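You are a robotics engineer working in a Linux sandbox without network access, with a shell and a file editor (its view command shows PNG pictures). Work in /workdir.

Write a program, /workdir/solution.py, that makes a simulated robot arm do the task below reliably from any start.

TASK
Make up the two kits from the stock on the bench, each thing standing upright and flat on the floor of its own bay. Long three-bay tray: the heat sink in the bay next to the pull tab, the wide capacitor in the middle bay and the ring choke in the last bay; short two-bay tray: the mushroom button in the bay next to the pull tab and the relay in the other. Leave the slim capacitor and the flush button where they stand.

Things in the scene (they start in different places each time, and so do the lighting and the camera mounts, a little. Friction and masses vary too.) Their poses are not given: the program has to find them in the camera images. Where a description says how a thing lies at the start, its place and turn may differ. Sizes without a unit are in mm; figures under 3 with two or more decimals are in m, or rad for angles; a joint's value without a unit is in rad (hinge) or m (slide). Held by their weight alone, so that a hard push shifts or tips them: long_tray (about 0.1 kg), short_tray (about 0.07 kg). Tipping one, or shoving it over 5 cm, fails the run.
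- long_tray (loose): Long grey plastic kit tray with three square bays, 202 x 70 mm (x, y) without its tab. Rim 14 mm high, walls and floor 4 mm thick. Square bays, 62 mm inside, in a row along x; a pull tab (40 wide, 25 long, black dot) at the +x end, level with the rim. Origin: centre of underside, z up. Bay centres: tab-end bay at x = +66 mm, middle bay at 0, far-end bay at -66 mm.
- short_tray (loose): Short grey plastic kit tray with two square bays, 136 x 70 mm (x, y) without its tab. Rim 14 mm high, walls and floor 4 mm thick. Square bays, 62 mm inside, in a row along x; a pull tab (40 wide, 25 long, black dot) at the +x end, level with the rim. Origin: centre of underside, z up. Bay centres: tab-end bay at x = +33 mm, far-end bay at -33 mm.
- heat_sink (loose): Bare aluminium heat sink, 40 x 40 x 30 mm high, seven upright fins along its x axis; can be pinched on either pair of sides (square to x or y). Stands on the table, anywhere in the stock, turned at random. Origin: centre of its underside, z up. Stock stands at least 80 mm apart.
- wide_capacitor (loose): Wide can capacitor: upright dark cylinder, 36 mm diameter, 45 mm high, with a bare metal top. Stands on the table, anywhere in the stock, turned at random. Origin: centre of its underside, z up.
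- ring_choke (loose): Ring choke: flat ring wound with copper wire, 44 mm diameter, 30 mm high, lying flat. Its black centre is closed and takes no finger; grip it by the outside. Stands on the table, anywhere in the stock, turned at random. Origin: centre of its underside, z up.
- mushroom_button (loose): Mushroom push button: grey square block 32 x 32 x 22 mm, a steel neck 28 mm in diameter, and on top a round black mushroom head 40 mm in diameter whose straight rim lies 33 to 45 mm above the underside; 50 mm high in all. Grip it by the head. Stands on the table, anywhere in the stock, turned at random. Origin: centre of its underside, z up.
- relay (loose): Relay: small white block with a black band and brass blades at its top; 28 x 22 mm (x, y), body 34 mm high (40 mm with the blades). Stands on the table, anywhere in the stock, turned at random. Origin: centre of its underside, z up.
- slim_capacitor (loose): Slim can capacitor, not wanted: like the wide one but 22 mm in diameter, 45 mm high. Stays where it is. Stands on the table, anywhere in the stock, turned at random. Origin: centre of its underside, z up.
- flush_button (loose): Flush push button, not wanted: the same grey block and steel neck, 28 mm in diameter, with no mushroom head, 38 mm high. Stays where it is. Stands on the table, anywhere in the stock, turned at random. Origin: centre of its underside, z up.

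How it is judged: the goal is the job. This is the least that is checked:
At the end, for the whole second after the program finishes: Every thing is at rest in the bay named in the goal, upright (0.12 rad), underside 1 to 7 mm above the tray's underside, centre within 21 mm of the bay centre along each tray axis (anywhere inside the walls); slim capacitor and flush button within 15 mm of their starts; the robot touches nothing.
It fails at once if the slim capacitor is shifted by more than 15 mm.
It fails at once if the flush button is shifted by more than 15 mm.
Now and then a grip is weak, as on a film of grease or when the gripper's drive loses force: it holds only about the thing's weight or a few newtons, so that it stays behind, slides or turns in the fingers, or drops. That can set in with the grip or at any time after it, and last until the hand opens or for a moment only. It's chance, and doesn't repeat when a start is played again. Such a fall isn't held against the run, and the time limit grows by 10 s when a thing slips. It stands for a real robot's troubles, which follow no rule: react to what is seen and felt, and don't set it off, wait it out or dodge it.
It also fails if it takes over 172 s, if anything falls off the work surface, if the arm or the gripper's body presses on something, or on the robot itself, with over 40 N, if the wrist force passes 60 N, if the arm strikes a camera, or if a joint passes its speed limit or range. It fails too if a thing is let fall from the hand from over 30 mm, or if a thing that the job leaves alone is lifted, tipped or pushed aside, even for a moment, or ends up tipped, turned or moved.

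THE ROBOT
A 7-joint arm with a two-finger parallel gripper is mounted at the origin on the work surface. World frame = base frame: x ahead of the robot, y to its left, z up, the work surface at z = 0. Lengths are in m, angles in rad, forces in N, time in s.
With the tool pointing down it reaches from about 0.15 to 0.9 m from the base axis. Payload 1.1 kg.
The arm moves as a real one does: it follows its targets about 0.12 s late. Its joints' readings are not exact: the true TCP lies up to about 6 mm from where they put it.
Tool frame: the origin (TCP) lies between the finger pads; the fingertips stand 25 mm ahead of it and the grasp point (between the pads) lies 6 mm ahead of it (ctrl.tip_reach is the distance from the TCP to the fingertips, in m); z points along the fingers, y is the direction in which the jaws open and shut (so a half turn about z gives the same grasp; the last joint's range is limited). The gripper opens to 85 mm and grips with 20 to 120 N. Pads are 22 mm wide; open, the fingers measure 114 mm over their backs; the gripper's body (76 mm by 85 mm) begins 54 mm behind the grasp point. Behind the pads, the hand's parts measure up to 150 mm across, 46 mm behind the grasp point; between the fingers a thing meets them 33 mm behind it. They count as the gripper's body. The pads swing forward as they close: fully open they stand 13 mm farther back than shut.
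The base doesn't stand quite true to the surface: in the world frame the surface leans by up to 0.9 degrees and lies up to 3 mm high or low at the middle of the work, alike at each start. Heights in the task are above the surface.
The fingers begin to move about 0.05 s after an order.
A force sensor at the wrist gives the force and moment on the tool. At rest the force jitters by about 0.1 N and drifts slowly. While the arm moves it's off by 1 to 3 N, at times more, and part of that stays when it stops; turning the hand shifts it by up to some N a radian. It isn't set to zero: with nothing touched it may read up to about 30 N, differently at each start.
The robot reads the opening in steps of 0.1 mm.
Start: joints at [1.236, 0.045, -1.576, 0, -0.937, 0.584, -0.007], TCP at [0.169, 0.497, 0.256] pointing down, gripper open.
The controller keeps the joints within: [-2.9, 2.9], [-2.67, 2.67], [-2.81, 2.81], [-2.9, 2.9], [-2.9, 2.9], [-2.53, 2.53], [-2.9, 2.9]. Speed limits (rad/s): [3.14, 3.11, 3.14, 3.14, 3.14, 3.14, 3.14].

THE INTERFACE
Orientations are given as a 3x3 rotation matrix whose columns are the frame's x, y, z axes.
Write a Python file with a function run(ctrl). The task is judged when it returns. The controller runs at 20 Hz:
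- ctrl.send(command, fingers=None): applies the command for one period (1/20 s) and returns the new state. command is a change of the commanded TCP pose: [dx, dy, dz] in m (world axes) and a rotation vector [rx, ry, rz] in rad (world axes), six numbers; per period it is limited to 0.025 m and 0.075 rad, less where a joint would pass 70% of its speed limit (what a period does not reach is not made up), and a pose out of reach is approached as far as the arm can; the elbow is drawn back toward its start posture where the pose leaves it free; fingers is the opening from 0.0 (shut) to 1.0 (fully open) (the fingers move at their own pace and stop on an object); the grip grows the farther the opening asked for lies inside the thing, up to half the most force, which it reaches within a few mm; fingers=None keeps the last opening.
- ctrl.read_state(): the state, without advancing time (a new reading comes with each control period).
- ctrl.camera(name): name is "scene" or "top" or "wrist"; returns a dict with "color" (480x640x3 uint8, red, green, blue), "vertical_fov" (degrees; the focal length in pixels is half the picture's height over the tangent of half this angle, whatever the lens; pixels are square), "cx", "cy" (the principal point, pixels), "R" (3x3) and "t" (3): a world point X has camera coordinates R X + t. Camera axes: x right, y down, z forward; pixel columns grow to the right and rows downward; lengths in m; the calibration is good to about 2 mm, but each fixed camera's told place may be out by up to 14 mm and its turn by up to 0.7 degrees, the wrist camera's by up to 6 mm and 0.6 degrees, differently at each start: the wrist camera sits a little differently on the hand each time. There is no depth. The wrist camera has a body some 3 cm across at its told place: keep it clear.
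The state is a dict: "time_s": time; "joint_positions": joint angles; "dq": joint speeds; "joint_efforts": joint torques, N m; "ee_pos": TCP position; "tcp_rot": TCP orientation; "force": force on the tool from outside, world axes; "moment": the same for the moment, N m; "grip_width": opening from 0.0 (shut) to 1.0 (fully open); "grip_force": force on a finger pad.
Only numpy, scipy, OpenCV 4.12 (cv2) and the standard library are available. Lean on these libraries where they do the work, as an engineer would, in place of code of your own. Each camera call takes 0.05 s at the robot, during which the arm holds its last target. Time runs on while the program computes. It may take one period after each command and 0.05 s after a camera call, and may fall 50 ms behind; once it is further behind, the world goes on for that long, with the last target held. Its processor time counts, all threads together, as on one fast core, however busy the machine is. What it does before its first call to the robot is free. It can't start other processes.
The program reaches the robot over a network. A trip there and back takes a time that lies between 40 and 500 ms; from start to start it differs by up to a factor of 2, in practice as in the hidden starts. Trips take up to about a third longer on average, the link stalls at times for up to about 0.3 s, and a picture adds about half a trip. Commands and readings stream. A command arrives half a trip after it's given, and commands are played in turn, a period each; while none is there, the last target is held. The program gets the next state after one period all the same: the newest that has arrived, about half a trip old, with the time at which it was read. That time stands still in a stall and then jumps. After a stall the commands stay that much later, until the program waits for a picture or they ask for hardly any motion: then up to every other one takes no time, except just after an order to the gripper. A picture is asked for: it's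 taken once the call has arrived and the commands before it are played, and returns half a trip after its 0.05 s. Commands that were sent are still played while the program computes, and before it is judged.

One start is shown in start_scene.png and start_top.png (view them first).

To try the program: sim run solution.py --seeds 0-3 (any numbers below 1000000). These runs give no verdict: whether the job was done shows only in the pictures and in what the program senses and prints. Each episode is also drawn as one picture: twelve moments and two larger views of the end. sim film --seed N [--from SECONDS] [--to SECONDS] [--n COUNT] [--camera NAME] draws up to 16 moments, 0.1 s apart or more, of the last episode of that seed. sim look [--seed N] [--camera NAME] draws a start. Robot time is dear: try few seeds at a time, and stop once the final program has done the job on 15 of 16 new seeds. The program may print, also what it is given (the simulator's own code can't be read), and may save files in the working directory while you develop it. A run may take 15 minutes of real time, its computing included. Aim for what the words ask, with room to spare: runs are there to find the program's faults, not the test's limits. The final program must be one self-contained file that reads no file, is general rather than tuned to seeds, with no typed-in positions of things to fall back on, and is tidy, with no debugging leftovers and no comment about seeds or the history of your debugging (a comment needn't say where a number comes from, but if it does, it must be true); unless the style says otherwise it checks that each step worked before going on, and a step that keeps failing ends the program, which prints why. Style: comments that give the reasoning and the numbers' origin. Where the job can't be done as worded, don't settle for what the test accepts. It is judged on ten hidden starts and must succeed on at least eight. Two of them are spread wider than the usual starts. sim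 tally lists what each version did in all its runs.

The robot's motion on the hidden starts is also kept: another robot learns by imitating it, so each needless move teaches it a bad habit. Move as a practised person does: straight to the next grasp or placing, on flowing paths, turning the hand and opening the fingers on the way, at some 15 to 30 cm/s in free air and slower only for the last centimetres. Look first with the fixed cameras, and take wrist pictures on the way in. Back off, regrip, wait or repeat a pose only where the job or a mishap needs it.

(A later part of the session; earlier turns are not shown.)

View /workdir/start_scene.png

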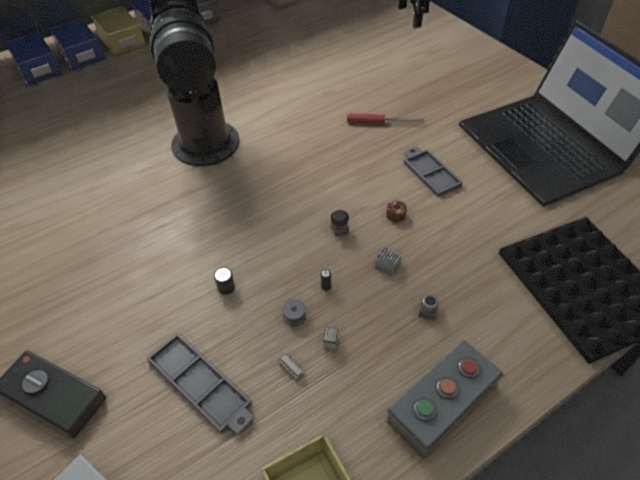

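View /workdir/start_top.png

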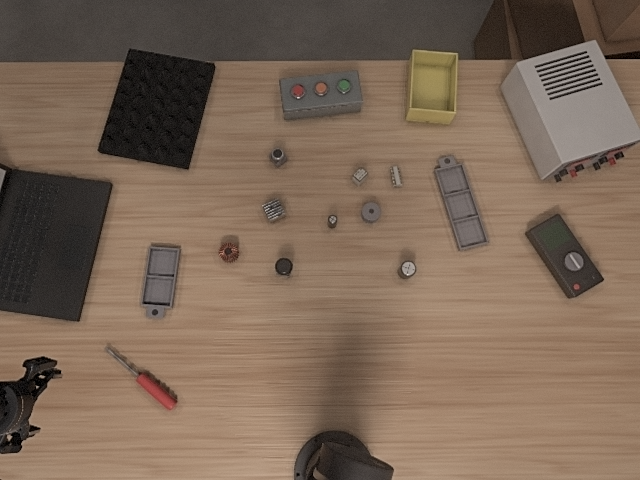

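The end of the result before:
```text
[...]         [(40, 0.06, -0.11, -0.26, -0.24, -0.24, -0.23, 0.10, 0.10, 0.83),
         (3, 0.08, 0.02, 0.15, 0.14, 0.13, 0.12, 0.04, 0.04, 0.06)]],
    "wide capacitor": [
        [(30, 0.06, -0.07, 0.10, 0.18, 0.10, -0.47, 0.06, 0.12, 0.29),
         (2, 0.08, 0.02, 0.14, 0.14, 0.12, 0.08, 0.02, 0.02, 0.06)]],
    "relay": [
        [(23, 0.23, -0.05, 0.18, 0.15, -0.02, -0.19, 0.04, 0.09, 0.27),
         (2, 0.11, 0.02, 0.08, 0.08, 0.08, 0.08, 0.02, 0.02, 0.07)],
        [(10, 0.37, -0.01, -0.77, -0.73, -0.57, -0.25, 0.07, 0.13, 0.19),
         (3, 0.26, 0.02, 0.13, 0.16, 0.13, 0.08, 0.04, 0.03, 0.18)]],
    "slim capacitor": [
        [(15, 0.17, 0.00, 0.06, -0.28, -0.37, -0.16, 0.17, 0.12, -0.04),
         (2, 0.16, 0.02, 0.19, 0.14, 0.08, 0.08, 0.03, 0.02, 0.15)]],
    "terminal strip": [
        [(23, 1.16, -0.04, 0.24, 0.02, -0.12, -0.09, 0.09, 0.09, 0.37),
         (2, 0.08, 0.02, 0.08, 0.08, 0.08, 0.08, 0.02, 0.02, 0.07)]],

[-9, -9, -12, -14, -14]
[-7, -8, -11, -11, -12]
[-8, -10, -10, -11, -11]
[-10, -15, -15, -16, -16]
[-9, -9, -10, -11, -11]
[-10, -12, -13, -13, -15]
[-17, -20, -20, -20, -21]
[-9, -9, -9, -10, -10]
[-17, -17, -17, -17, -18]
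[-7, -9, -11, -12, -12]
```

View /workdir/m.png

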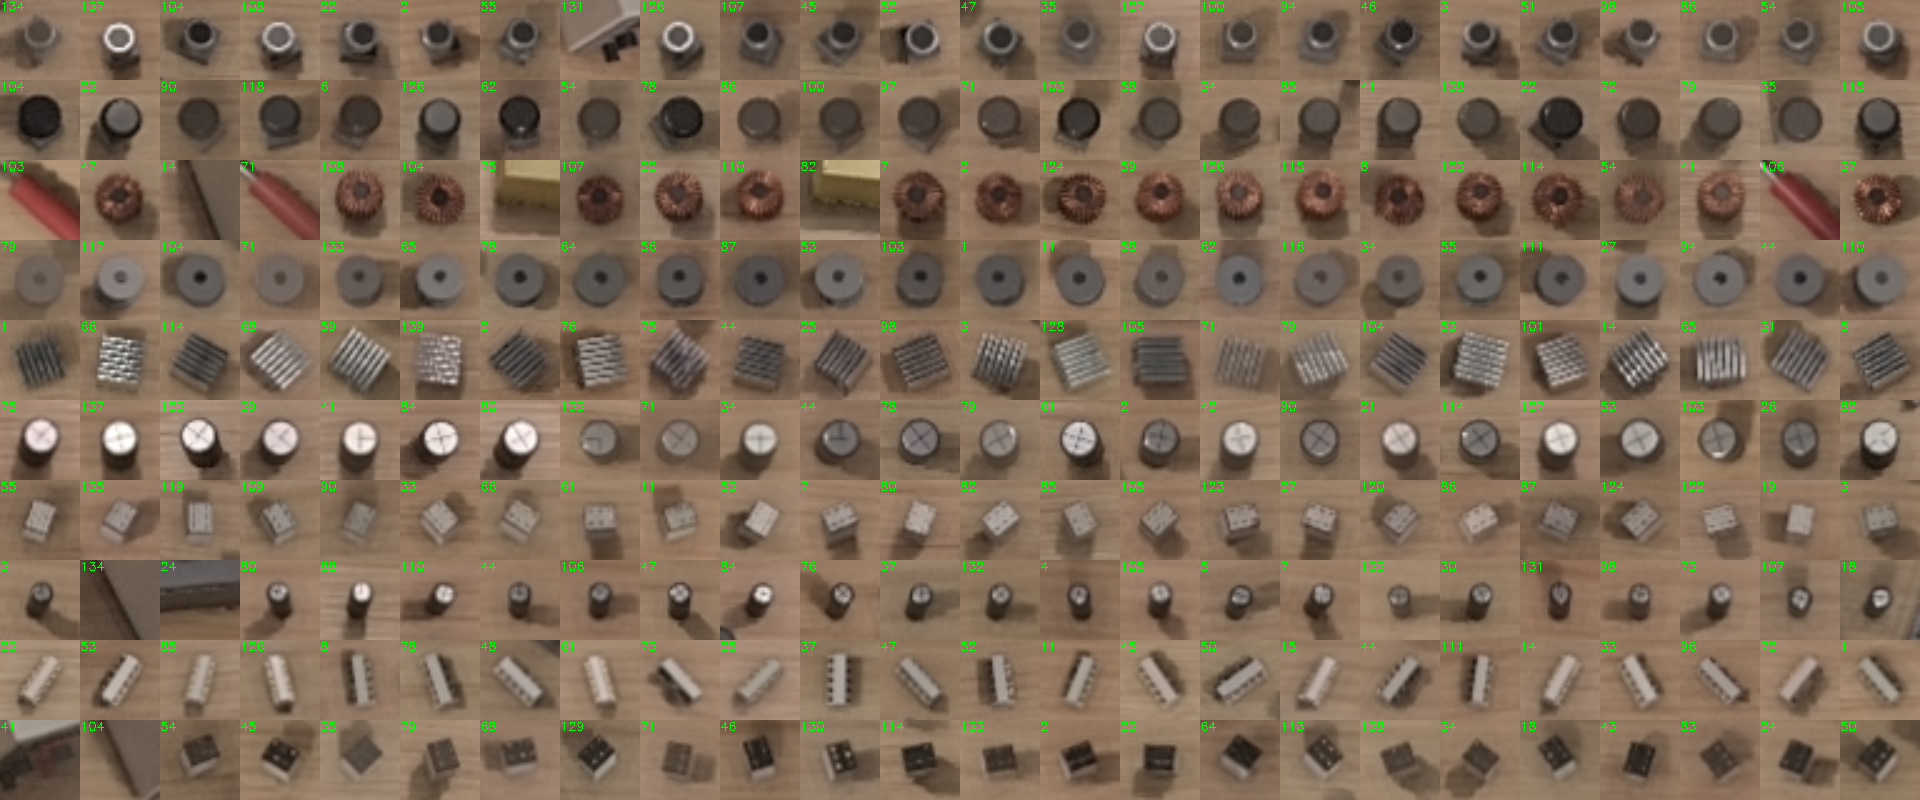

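```bash
cd /workdir; sed -i 's/(7,16,8,0)/(12,6,3,15)/' t6.py; python3 t6.py; mv m.png m2.png; cat > t7.py <<'E'
from common import *
exec(''.join(open('src/'+f).read() for f in ('a_head.py','b_things.py','c_view.py','d_survey.py')))
ims=[]
for i in (41,14):
    v=View(top(i));m=v.plan(v.maps,MAP_CORNER,.014,MAP_SHAPE,MAP_STEP);t=lambda a:cv2.cvtColor(np.clip(a*255,0,255).astype('u1'),cv2.COLOR_GRAY2BGR)
    ims+=[v.plan(v.rgb,MAP_CORNER,.014,MAP_SHAPE,MAP_STEP)[...,::-1],t(m[...,0]*.7+.3),t(solid_mask(m))]
grid(ims,3)
E
python3 t7.py
```

View /workdir/m.png

View /workdir/m2.png

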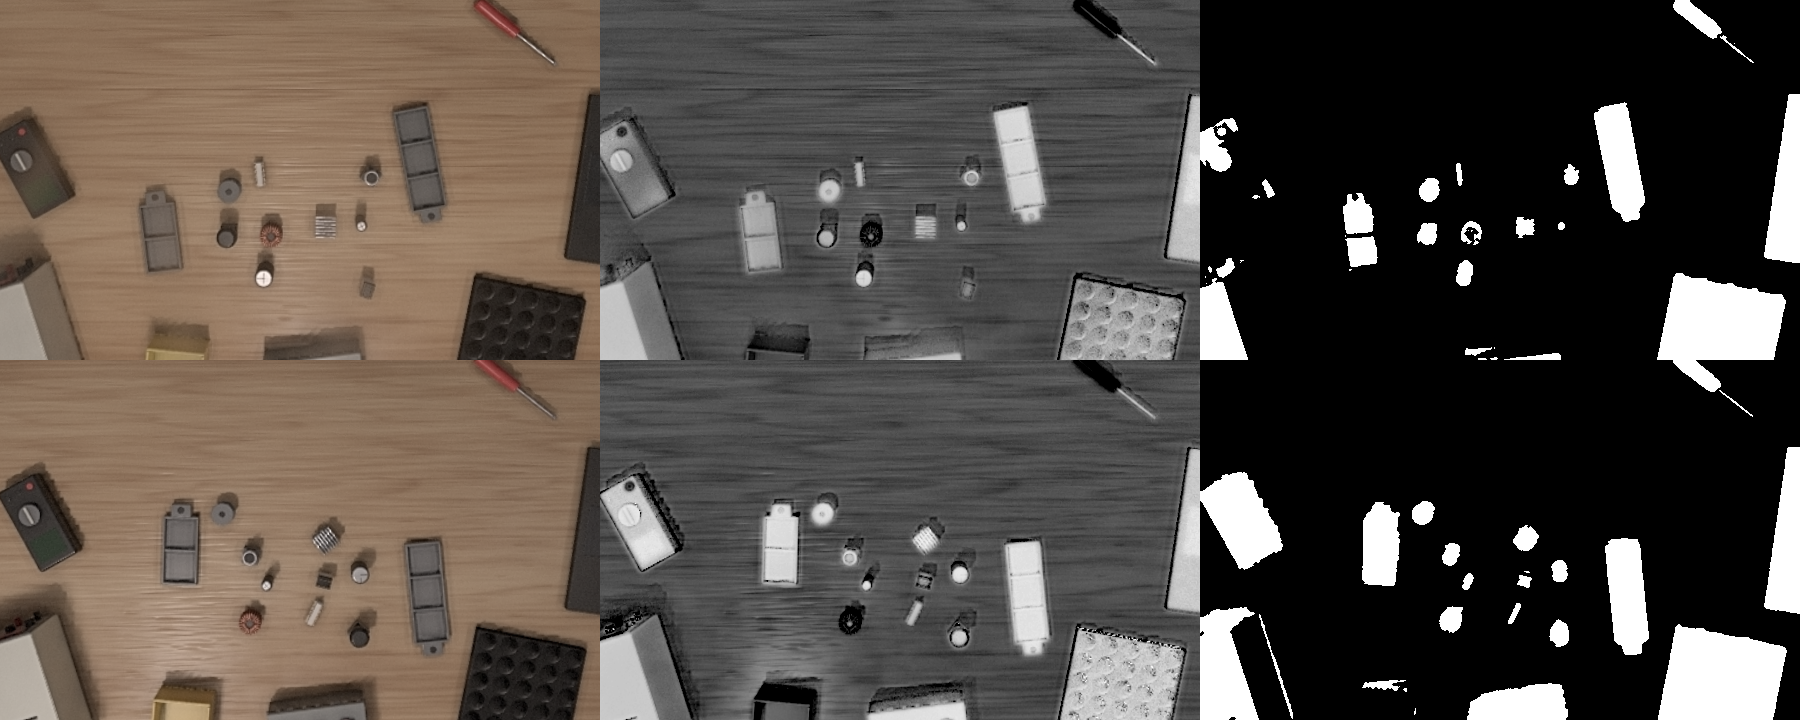

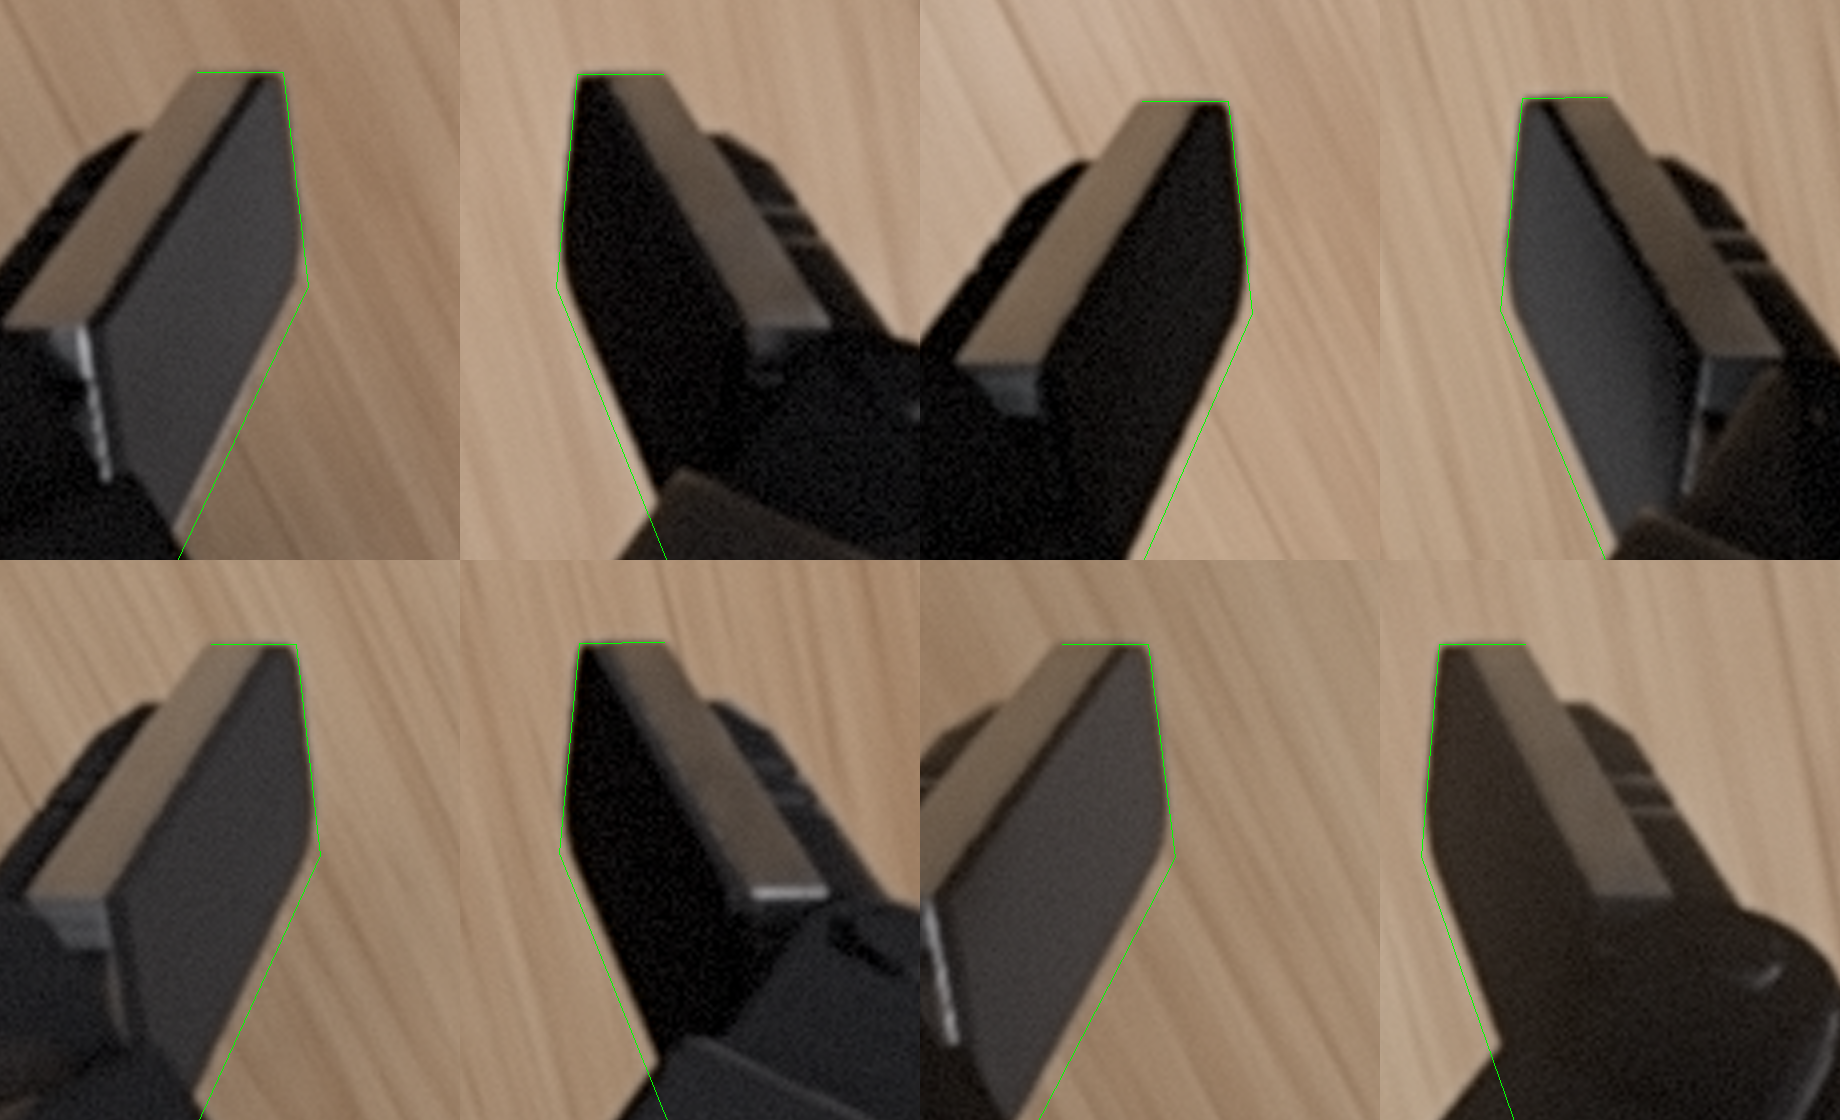

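```bash
cd /workdir; python3 - <<'E'
s=open('src/d_survey.py').read()
s=s.replace("(grey > 0.42)","(grey > 0.3)")
s=s.replace("""        crowded = np.percentile(cv2.getRectSubPix(unlike, (45, 45), (cell[1], cell[0]))[around], 80)
        if crowded < 0.6:
            items.append((np.r_[MAP_CORNER + cell * MAP_STEP, STOCK_HEIGHT], describe(maps, cell)))
""","""        items.append((np.r_[MAP_CORNER + cell * MAP_STEP, STOCK_HEIGHT], describe(maps, cell)))
""").replace("""    around = (disc(45) - np.pad(disc(35), 5)) > 0  # 34 to 44 mm out, where the bench should show
""","").replace("""def find_stock(view):""",'''def outlying(point):
    """A cost that grows outside the clear middle of the bench, toward the tools around it."""
    return max(0.28 - point[0], point[0] - 0.73, abs(point[1]) - 0.33, 0) / 0.003


def find_stock(view):''').replace("[misfit(name, features) for _, features in items]","[misfit(name, features) + outlying(centre) for centre, features in items]\n                    ")
open('src/d_survey.py','w').write(s)
s=open('train.py').read()
s=s.replace("+np.log(sd).sum(1)[:,None]","+np.log(sd).sum(1)[:,None]+np.array([outlying(a[0]) for a in s])").replace(";print(out)","")
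s+="P=np.array([a[2][0] for g in G for a in g]);print(P.min(0),P.max(0))\n"
open('train.py','w').write(s)
E
python3 train.py
cat > src/e_arm.py <<'E'

# -------------------------------------------------------------------- motion
# A pose is (x, y, z, yaw, tilt) of the TCP.  At zero tilt the fingers point
# down; tilt turns the hand about the jaws' axis.  The camera is on the +x side.

PERIOD = 0.05
SPEED, ACCELERATION = 0.28, 0.7
NEAR, NEAR_SPEED = 0.015, 0.06  # the last stretch to a grip or a placing is slow
# Angles count as lengths on this lever, which holds turns to 1.3 rad/s,
# under the controller's 1.5 rad/s.
LEVER = np.array([1, 1, 1, 0.215, 0.215])


def orientation(pose):
    return Rotation.from_euler("ZY", pose[3:]).as_matrix() @ np.diag([1.0, -1.0, -1.0])


def trajectory(corners, gentle):
    """Poses, one a period, along a path through the corners with these rounded off."""
    corners = [c for c, before in zip(corners, [np.inf, *corners]) if np.abs(c - before).max() > 1e-5]
    if len(corners) < 2:
        return []
    p = np.array(corners) * LEVER
    u = np.linspace(0, 1, 30)[:, None]
    path = [p[:1]]
    for i in range(1, len(p) - 1):
        ends = []
        for j in (i - 1, i + 1):  # A leg between two corners is shared by their curves.
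            share = 0.9 if j in (0, len(p) - 1) else 0.5
            ends.append(p[i] + (p[j] - p[i]) * min(share, 0.06 / np.linalg.norm(p[j] - p[i])))
        path.append((1 - u) ** 2 * ends[0] + 2 * u * (1 - u) * p[i] + u ** 2 * ends[1])
    path = np.vstack(path + [p[-1:]])
    steps = np.diff(path, axis=0)
    arc = np.r_[0, np.cumsum(np.maximum(np.linalg.norm(steps[:, :3], axis=1),
                                        np.linalg.norm(steps[:, 3:], axis=1)))]
    s, ds = np.linspace(0, arc[-1], int(arc[-1] / 0.001) + 5, retstep=True)
    path = np.stack([np.interp(s, arc, column) for column in path.T], axis=1)
    bend = np.linalg.norm(np.gradient(np.gradient(path[:, :3], ds, axis=0), ds, axis=0), axis=1)
    v = np.minimum(SPEED, np.sqrt(1.5 * ACCELERATION / (bend + 1e-6)))
    if gentle:
        v[s > arc[-1] - NEAR] = v[s > arc[-1] - NEAR].clip(0, NEAR_SPEED)
    v[0] = v[-1] = 0
    v = np.sqrt((v ** 2 + 2 * ACCELERATION * np.abs(s[:, None] - s)).min(axis=1))
    t = np.r_[0, np.cumsum(2 * ds / (v[1:] + v[:-1]))]
    ticks = np.linspace(0, t[-1], int(np.ceil(t[-1] / PERIOD)) + 1)[1:]
    return list(np.stack([np.interp(ticks, t, column) for column in path.T], axis=1) / LEVER)


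class Arm:
    """Streams paths to the controller and keeps count of the commanded pose."""

    def __init__(self, ctrl):
        self.ctrl, self.state = ctrl, ctrl.read_state()
        R = self.state["tcp_rot"]
        self.pose = np.r_[self.state["ee_pos"], np.arctan2(R[1, 0], R[0, 0]), 0.0]
        self.mount = np.eye(4)

    @property
    def opening(self):
        return self.state["grip_width"] * MAX_OPENING

    def step(self, pose, opening=None):
        rotation = Rotation.from_matrix(orientation(pose) @ orientation(self.pose).T).as_rotvec()
        fingers = None if opening is None else float(np.clip(opening / MAX_OPENING, 0, 1))
        self.state = self.ctrl.send(np.r_[pose[:3] - self.pose[:3], rotation], fingers)
        self.pose = np.array(pose)

    def move(self, corners, opening=None, gentle=False, stop=None):
        """Follow a path; returns False if stop() cut it short."""
        poses = trajectory([self.pose, *corners], gentle)
        for i, pose in enumerate(poses):
            self.step(pose, opening)
            if stop and stop():
                if poses[i + 1:]:  # Brake along the path, within one and a half steps.
                    ahead = poses[i + 1] - pose
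                    for share in (0.75, 0.5, 0.25):
                        self.step(self.pose + share * ahead)
                return False
        return True

    def hold(self, seconds, opening=None):
        for _ in range(round(seconds / PERIOD)):
            self.step(self.pose, opening)

    def look(self):
        """A wrist picture with the fingers marked as blocking it."""
        view = View(self.ctrl.camera("wrist"), self.mount)
        self.state = self.ctrl.read_state()
        view.tool, view.tcp = self.tool_in(view)
        half, tip = self.opening / 2 - 0.001, tip_reach(self.opening) + 0.001
        for side in (-1, 1):
            for x, inner, outer, front, back in [(0.013, half, half + 0.017, tip, tip - 0.04),
                                                 (0.021, half, half + 0.025, tip - 0.034, -0.06),
                                                 (0.021, 0.01, 0.08, tip - 0.055, -0.07)]:
                box = [(i, side * j, k) for i in (-x, x) for j in (inner, outer) for k in (front, back)]
                view.block(np.array(box) @ view.tool.T + view.tcp)
        return view

    def calibrate(self):
        """Find where the wrist camera sits on the hand; the arm must be at rest and open."""
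        shot = self.ctrl.camera("wrist")
        self.state = self.ctrl.read_state()
        self.mount = calibrate_wrist(shot, self.state)
        if self.mount is None:
            raise Failure("the fingers are not to be seen in the wrist picture")
        view = View(shot, self.mount)
        self.tool_in_camera = view.R @ self.state["tcp_rot"], view.R @ self.state["ee_pos"] + view.t

    def tool_in(self, view):
        """The hand's orientation and TCP at the moment the picture was taken."""
        R, p = self.tool_in_camera
        return view.R.T @ R, view.R.T @ (p - view.t)

E
cat > build.py <<'E'
import sys
s=''.join(open('src/'+f).read() for f in ('a_head.py','b_things.py','c_view.py','d_survey.py','e_arm.py'))
s=s.replace('#LOOKS\n',open('src/looks.txt').read()+'\n')
open('core.py','w').write(s)
import os
if os.path.exists('src/f_task.py'):
    open('solution.py','w').write(s+open('src/f_task.py').read())
E
python3 build.py
cat > logger.txt <<'E'

_run=run
def run(ctrl):
    import pickle,time
    class W:
        tip_reach=ctrl.tip_reach
        def __init__(s): s.ev=[]
        def send(s,c,f=None):
            r=ctrl.send(c,f); s.ev.append(('send',np.array(c),f,r)); return r
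        def read_state(s):
            r=ctrl.read_state(); s.ev.append(('read',r)); return r
        def camera(s,n):
            r=ctrl.camera(n); s.ev.append(('cam',n,r)); return r
    w=W()
    try: _run(w)
    finally:
        fn='data/run_%d.pkl'%int(time.time()*1e6); pickle.dump(w.ev,open(fn,'wb')); print('FILE',fn)
E
cat > dev.sh <<'E'
#!/bin/bash
# dev.sh program seeds tag
cat $1 logger.txt > dev.py; sim run dev.py --seeds $2 > last.log; cat last.log
grep -E "^seed [0-9]+: |FILE" last.log | awk -v t=$3 '/^seed/{gsub(":","",$2);s=$2} /FILE/{system("mv "$NF" data/"t"_"s".pkl")}'
E
chmod +x dev.sh
cat > exp1.txt <<'E'

def run(ctrl):
    np.set_printoptions(precision=1,suppress=True,linewidth=200)
    top=View(ctrl.camera('top'));stock=find_stock(top);trays=find_trays(top)
    arm=Arm(ctrl);arm.calibrate()
    for name,(tn,bi) in KITS.items():
        th=stock[name];k=th.kind;tray=trays[tn]
        def best(c):
            def clr(y):
                a=turn(y)[:2,1]*.038
                return min(np.linalg.norm(o.xy-th.xy-s*a)-o.kind.radius for o in stock.values() if o is not th for s in(-1,1))
            return max(c,key=lambda y:min(clr(y),.035)-abs(y)*.001)
        yaw=best([wrap(th.yaw+i*np.pi/2,np.pi) for i in (0,1)] if k.period else np.arange(-1.5,1.6,.25))
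        w=k.size[0]+.02
        hov=np.r_[th.xy,.105,yaw,0];up=arm.pose.copy();up[2]=max(up[2],.12)
        arm.move([up,hov],w)
        v=arm.look()
        m=search(v,k.outline,np.r_[th.xy,k.face],.03,np.arange(0,k.period,.1) if k.period else [0],k.copper)
        m=refine(v,k.outline,m,k.copper,1e-4)
        print(name,'top',th.xy*1e3,round(th.yaw,2),'wrist',m.centre*1e3,round(m.yaw,2),round(m.score,2),'lag',(v.tcp-arm.pose[:3])*1e3)
        if k.period: yaw+=wrap(m.yaw-yaw,np.pi/2)
        g=np.r_[m.centre[:2],k.grip+tip_reach(k.size[0]),yaw,0]
        arm.move([g+[0,0,.045,0,0],g],gentle=True)
        arm.hold(.4,0);v=arm.look();print('  grip',arm.opening*1e3,arm.state['grip_force'],arm.state['force'])
        py=wrap(tray.yaw,np.pi)
        b=np.r_[tray.bay(bi),g[2]+.07,py,0]
        arm.move([g+[0,0,.075,0,0],b])
        v=arm.look();o=tray_outline(tray.bays)
        m=refine(v,o,search(v,o,np.r_[tray.xy,RIM],.025,tray.yaw+np.linspace(-.04,.04,3)))
        print('  tray',tray.xy*1e3,round(tray.yaw,3),m.centre*1e3,round(m.yaw,3),round(m.score,2))
        tray.xy,tray.yaw=m.centre[:2],m.yaw
        b=np.r_[tray.bay(bi),g[2]+.014,py,0]
        arm.move([b],gentle=True);arm.hold(.5);f0=arm.state['force'][2]
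        for i in range(100):
            arm.step(arm.pose-[0,0,.0003,0,0])
            if arm.state['force'][2]-f0>3: break
        print('  touch',(arm.state['ee_pos'][2]-g[2])*1e3,(arm.pose[2]-g[2])*1e3)
        arm.hold(.5);print('  settled',(arm.state['ee_pos'][2]-g[2])*1e3,arm.state['force'][2]-f0)
        arm.hold(.4,k.size[0]+.014);arm.look()
        stock[name].xy=b[:2]
    arm.move([arm.pose+[0,0,.1,0,0]]);arm.look()
E
cat core.py exp1.txt > exp1.py; ./dev.sh exp1.py 0-1 e1
```

View /workdir/m.png

```text
t 0.1183786392211914 [ 0  0  0  0  0  0  0  0  0  0  0  0  7 29 30 18 17 10  7 11  5  2  3  1]
[[ 0.382 -0.404 -0.35 ]
 [ 0.384 -0.407 -0.368]] [[0.666 0.42  0.328]
 [0.695 0.412 0.283]]
[(6.8, 87, 'spool', 15), (7.2, 54, 'spool', 13), (8.0, 34, 'spool', 16), (8.2, 58, 'spool', 15), (8.4, 111, 'spool', 17), (8.9, 121, 'spool', 14), (9.1, 81, 'spool', 15), (9.2, 70, 'spool', 18), (9.3, 115, 'spool', 13), (9.5, 15, 'spool', 19), (9.5, 122, 'spool', 14), (9.8, 133, 'spool', 13)]
[-9, -9, -10, -12, -13]
[-7, -8, -11, -11, -12]
[-3, -4, -6, -7, -9]
[-10, -15, -15, -16, -16]
[-9, -9, -10, -11, -11]
[-10, -12, -13, -13, -15]
[-17, -20, -20, -20, -21]
[-7, -8, -9, -9, -10]
[-17, -17, -17, -17, -18]
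[0, -7, -11, -12, -12]
[ 0.342 -0.275  0.035] [0.762 0.254 0.035]
seed 0: ran (53.93 s, 0.1 s of it while the program computed)
  peaks (forces smoothed over 0.04 s; joint_speed as a share of its limit): {'wrist_N': 26.25, 'joint_speed': 0.37}
  printed:
    heat sink top [603.9 -16.9] 0.2 wrist [600.2 -18.   30. ] 0.19 0.84 lag [-5.2  3.7  1.8]
      grip 38.12757611241218 65.16531229019165 [ 1.3  5.9 10.9]
      tray [ 460.7 -252. ] 0.055 [ 451.3 -251.8    8.5] 0.049 0.55
      touch 5.3523843432649665 2.8999999999999373
      settled 5.281746870777412 13.648861974099274
    wide capacitor top [671.1 -66. ] 0.0 wrist [667.6 -62.7  45. ] -0.0 0.69 lag [-3.4 -3.6  5. ]
      grip 33.96615925058548 61.177271604537964 [1.5 6.9 4.7]
      tray [ 451.3 -251.8] 0.049 [ 449.9 -252.5    9.1] 0.052 0.6
      touch 6.961514314351248 4.399999999999945
      settled 6.841731780576753 14.828174958411694
    ring choke top [632.6 105.5] 0.0 wrist [626.  105.3  20. ] 0.0 0.7 lag [-2.4 -4.   3.3]
      grip 41.38922716627635 61.28390908241272 [ 1.8  4.7 11.2]
      tray [ 449.9 -252.5] 0.052 [ 450.9 -252.9    7.4] 0.048 0.58
      touch 6.921562440266454 3.4999999999999405
      settled 6.671639186389945 26.633307141378047
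    mushroom button top [456.4 -15.7] 0.0 wrist [446.9 -21.   45. ] -0.0 0.72 lag [-2.4 -4.2  4.6]
      grip 37.34028103044497 58.48224663634028 [ 2.6  4.3 14.7]
      tray [637.4 194.5] 3.002 [625.7 191.1   7.9] 2.997 0.55
      touch 3.887057143618769 1.3999999999999915
      settled 3.8287177930965073 13.65162389074317
    relay top [455.9  66.8] 2.1 wrist [445.1  65.8  34. ] 2.11 0.88 lag [5.8 5.8 4.4]
      grip 26.430620608899297 61.88742399215698 [2.1 5.9 9.2]
      tray [625.7 191.1] 2.997 [626.4 191.9   8.7] 2.992 0.58
      touch 2.913742564991377 0.4999999999999241
      settled 2.81735601100367 11.188496891630095
    FILE data/run_1799222606754331.pkl
seed 1: ran (54.91 s, 0.1 s of it while the program computed)
  peaks (forces smoothed over 0.04 s; joint_speed as a share of its limit): {'wrist_N': 23.66, 'joint_speed': 0.51}
  printed:
    heat sink top [540.3 102.9] 0.3 wrist [550.9  86.3  30. ] 0.29 0.74 lag [-5.9  3.3  1.5]
      grip 39.139812646370025 27.59869694709778 [-1.4 -5.  -2.6]
      tray [ 599.7 -291.8] 0.164 [ 611.  -312.9    6.4] 0.15 0.47
      touch 2.155976854293293 -1.0000000000000842
      settled -0.15876547926416823 3.4326426137160126
    wide capacitor top [593.8 -17.9] 0.0 wrist [605.4 -44.5  45. ] 0.0 0.67 lag [ 4.2 -6.4  5.6]
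      grip 33.96615925058548 61.21756911277771 [-3.9 -4.8 15.2]
      tray [ 611.  -312.9] 0.15 [ 611.2 -313.2    5. ] 0.148 0.51
      touch 4.7144585372701355 1.9999999999999325
      settled 4.592451867062739 12.08911686570584
    ring choke top [622.2 -88.8] 0.0 wrist [ 638.  -109.1   20. ] -0.0 0.71 lag [ 1.8 -3.9  4.4]
      grip 41.276756440281034 60.884495973587036 [-4.3 -5.5 19.9]
      tray [ 611.2 -313.2] 0.148 [ 611.7 -313.4    5.7] 0.148 0.55
      touch 5.942807494992798 3.199999999999939
      settled 5.850968192868095 13.524879918893115
    mushroom button top [ 566.5 -206.8] 0.0 wrist [ 584.6 -229.3   45. ] 0.0 0.59 lag [ 1.7 -4.8  5.3]
      grip 37.11533957845433 59.75711330109334 [-3.8 -5.7 17.6]
      tray [489.4 354.7] 3.287 [501.2 333.9   9. ] 3.279 0.53
      touch 8.149325641470599 5.600000000000015
      settled 8.038522752991744 14.273850699809895
    relay top [632.7  49.6] 0.4 wrist [653.2  31.   34. ] 0.39 0.7 lag [-2.5  3.8  4.7]
      grip 20.24473067915691 62.317246198654175 [-1.8 -7.4  9.5]
      tray [501.2 333.9] 3.279 [501.9 335.1   9.8] 3.275 0.57
      touch 7.089050197446927 4.399999999999945
      settled 7.034659602092784 14.342622211564267
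    FILE data/run_1799222606319755.pkl
seed 0 drawn, picture: /workdir/pics/film_19_0.png
seed 1 drawn, picture: /workdir/pics/film_19_1.png
2 run
```

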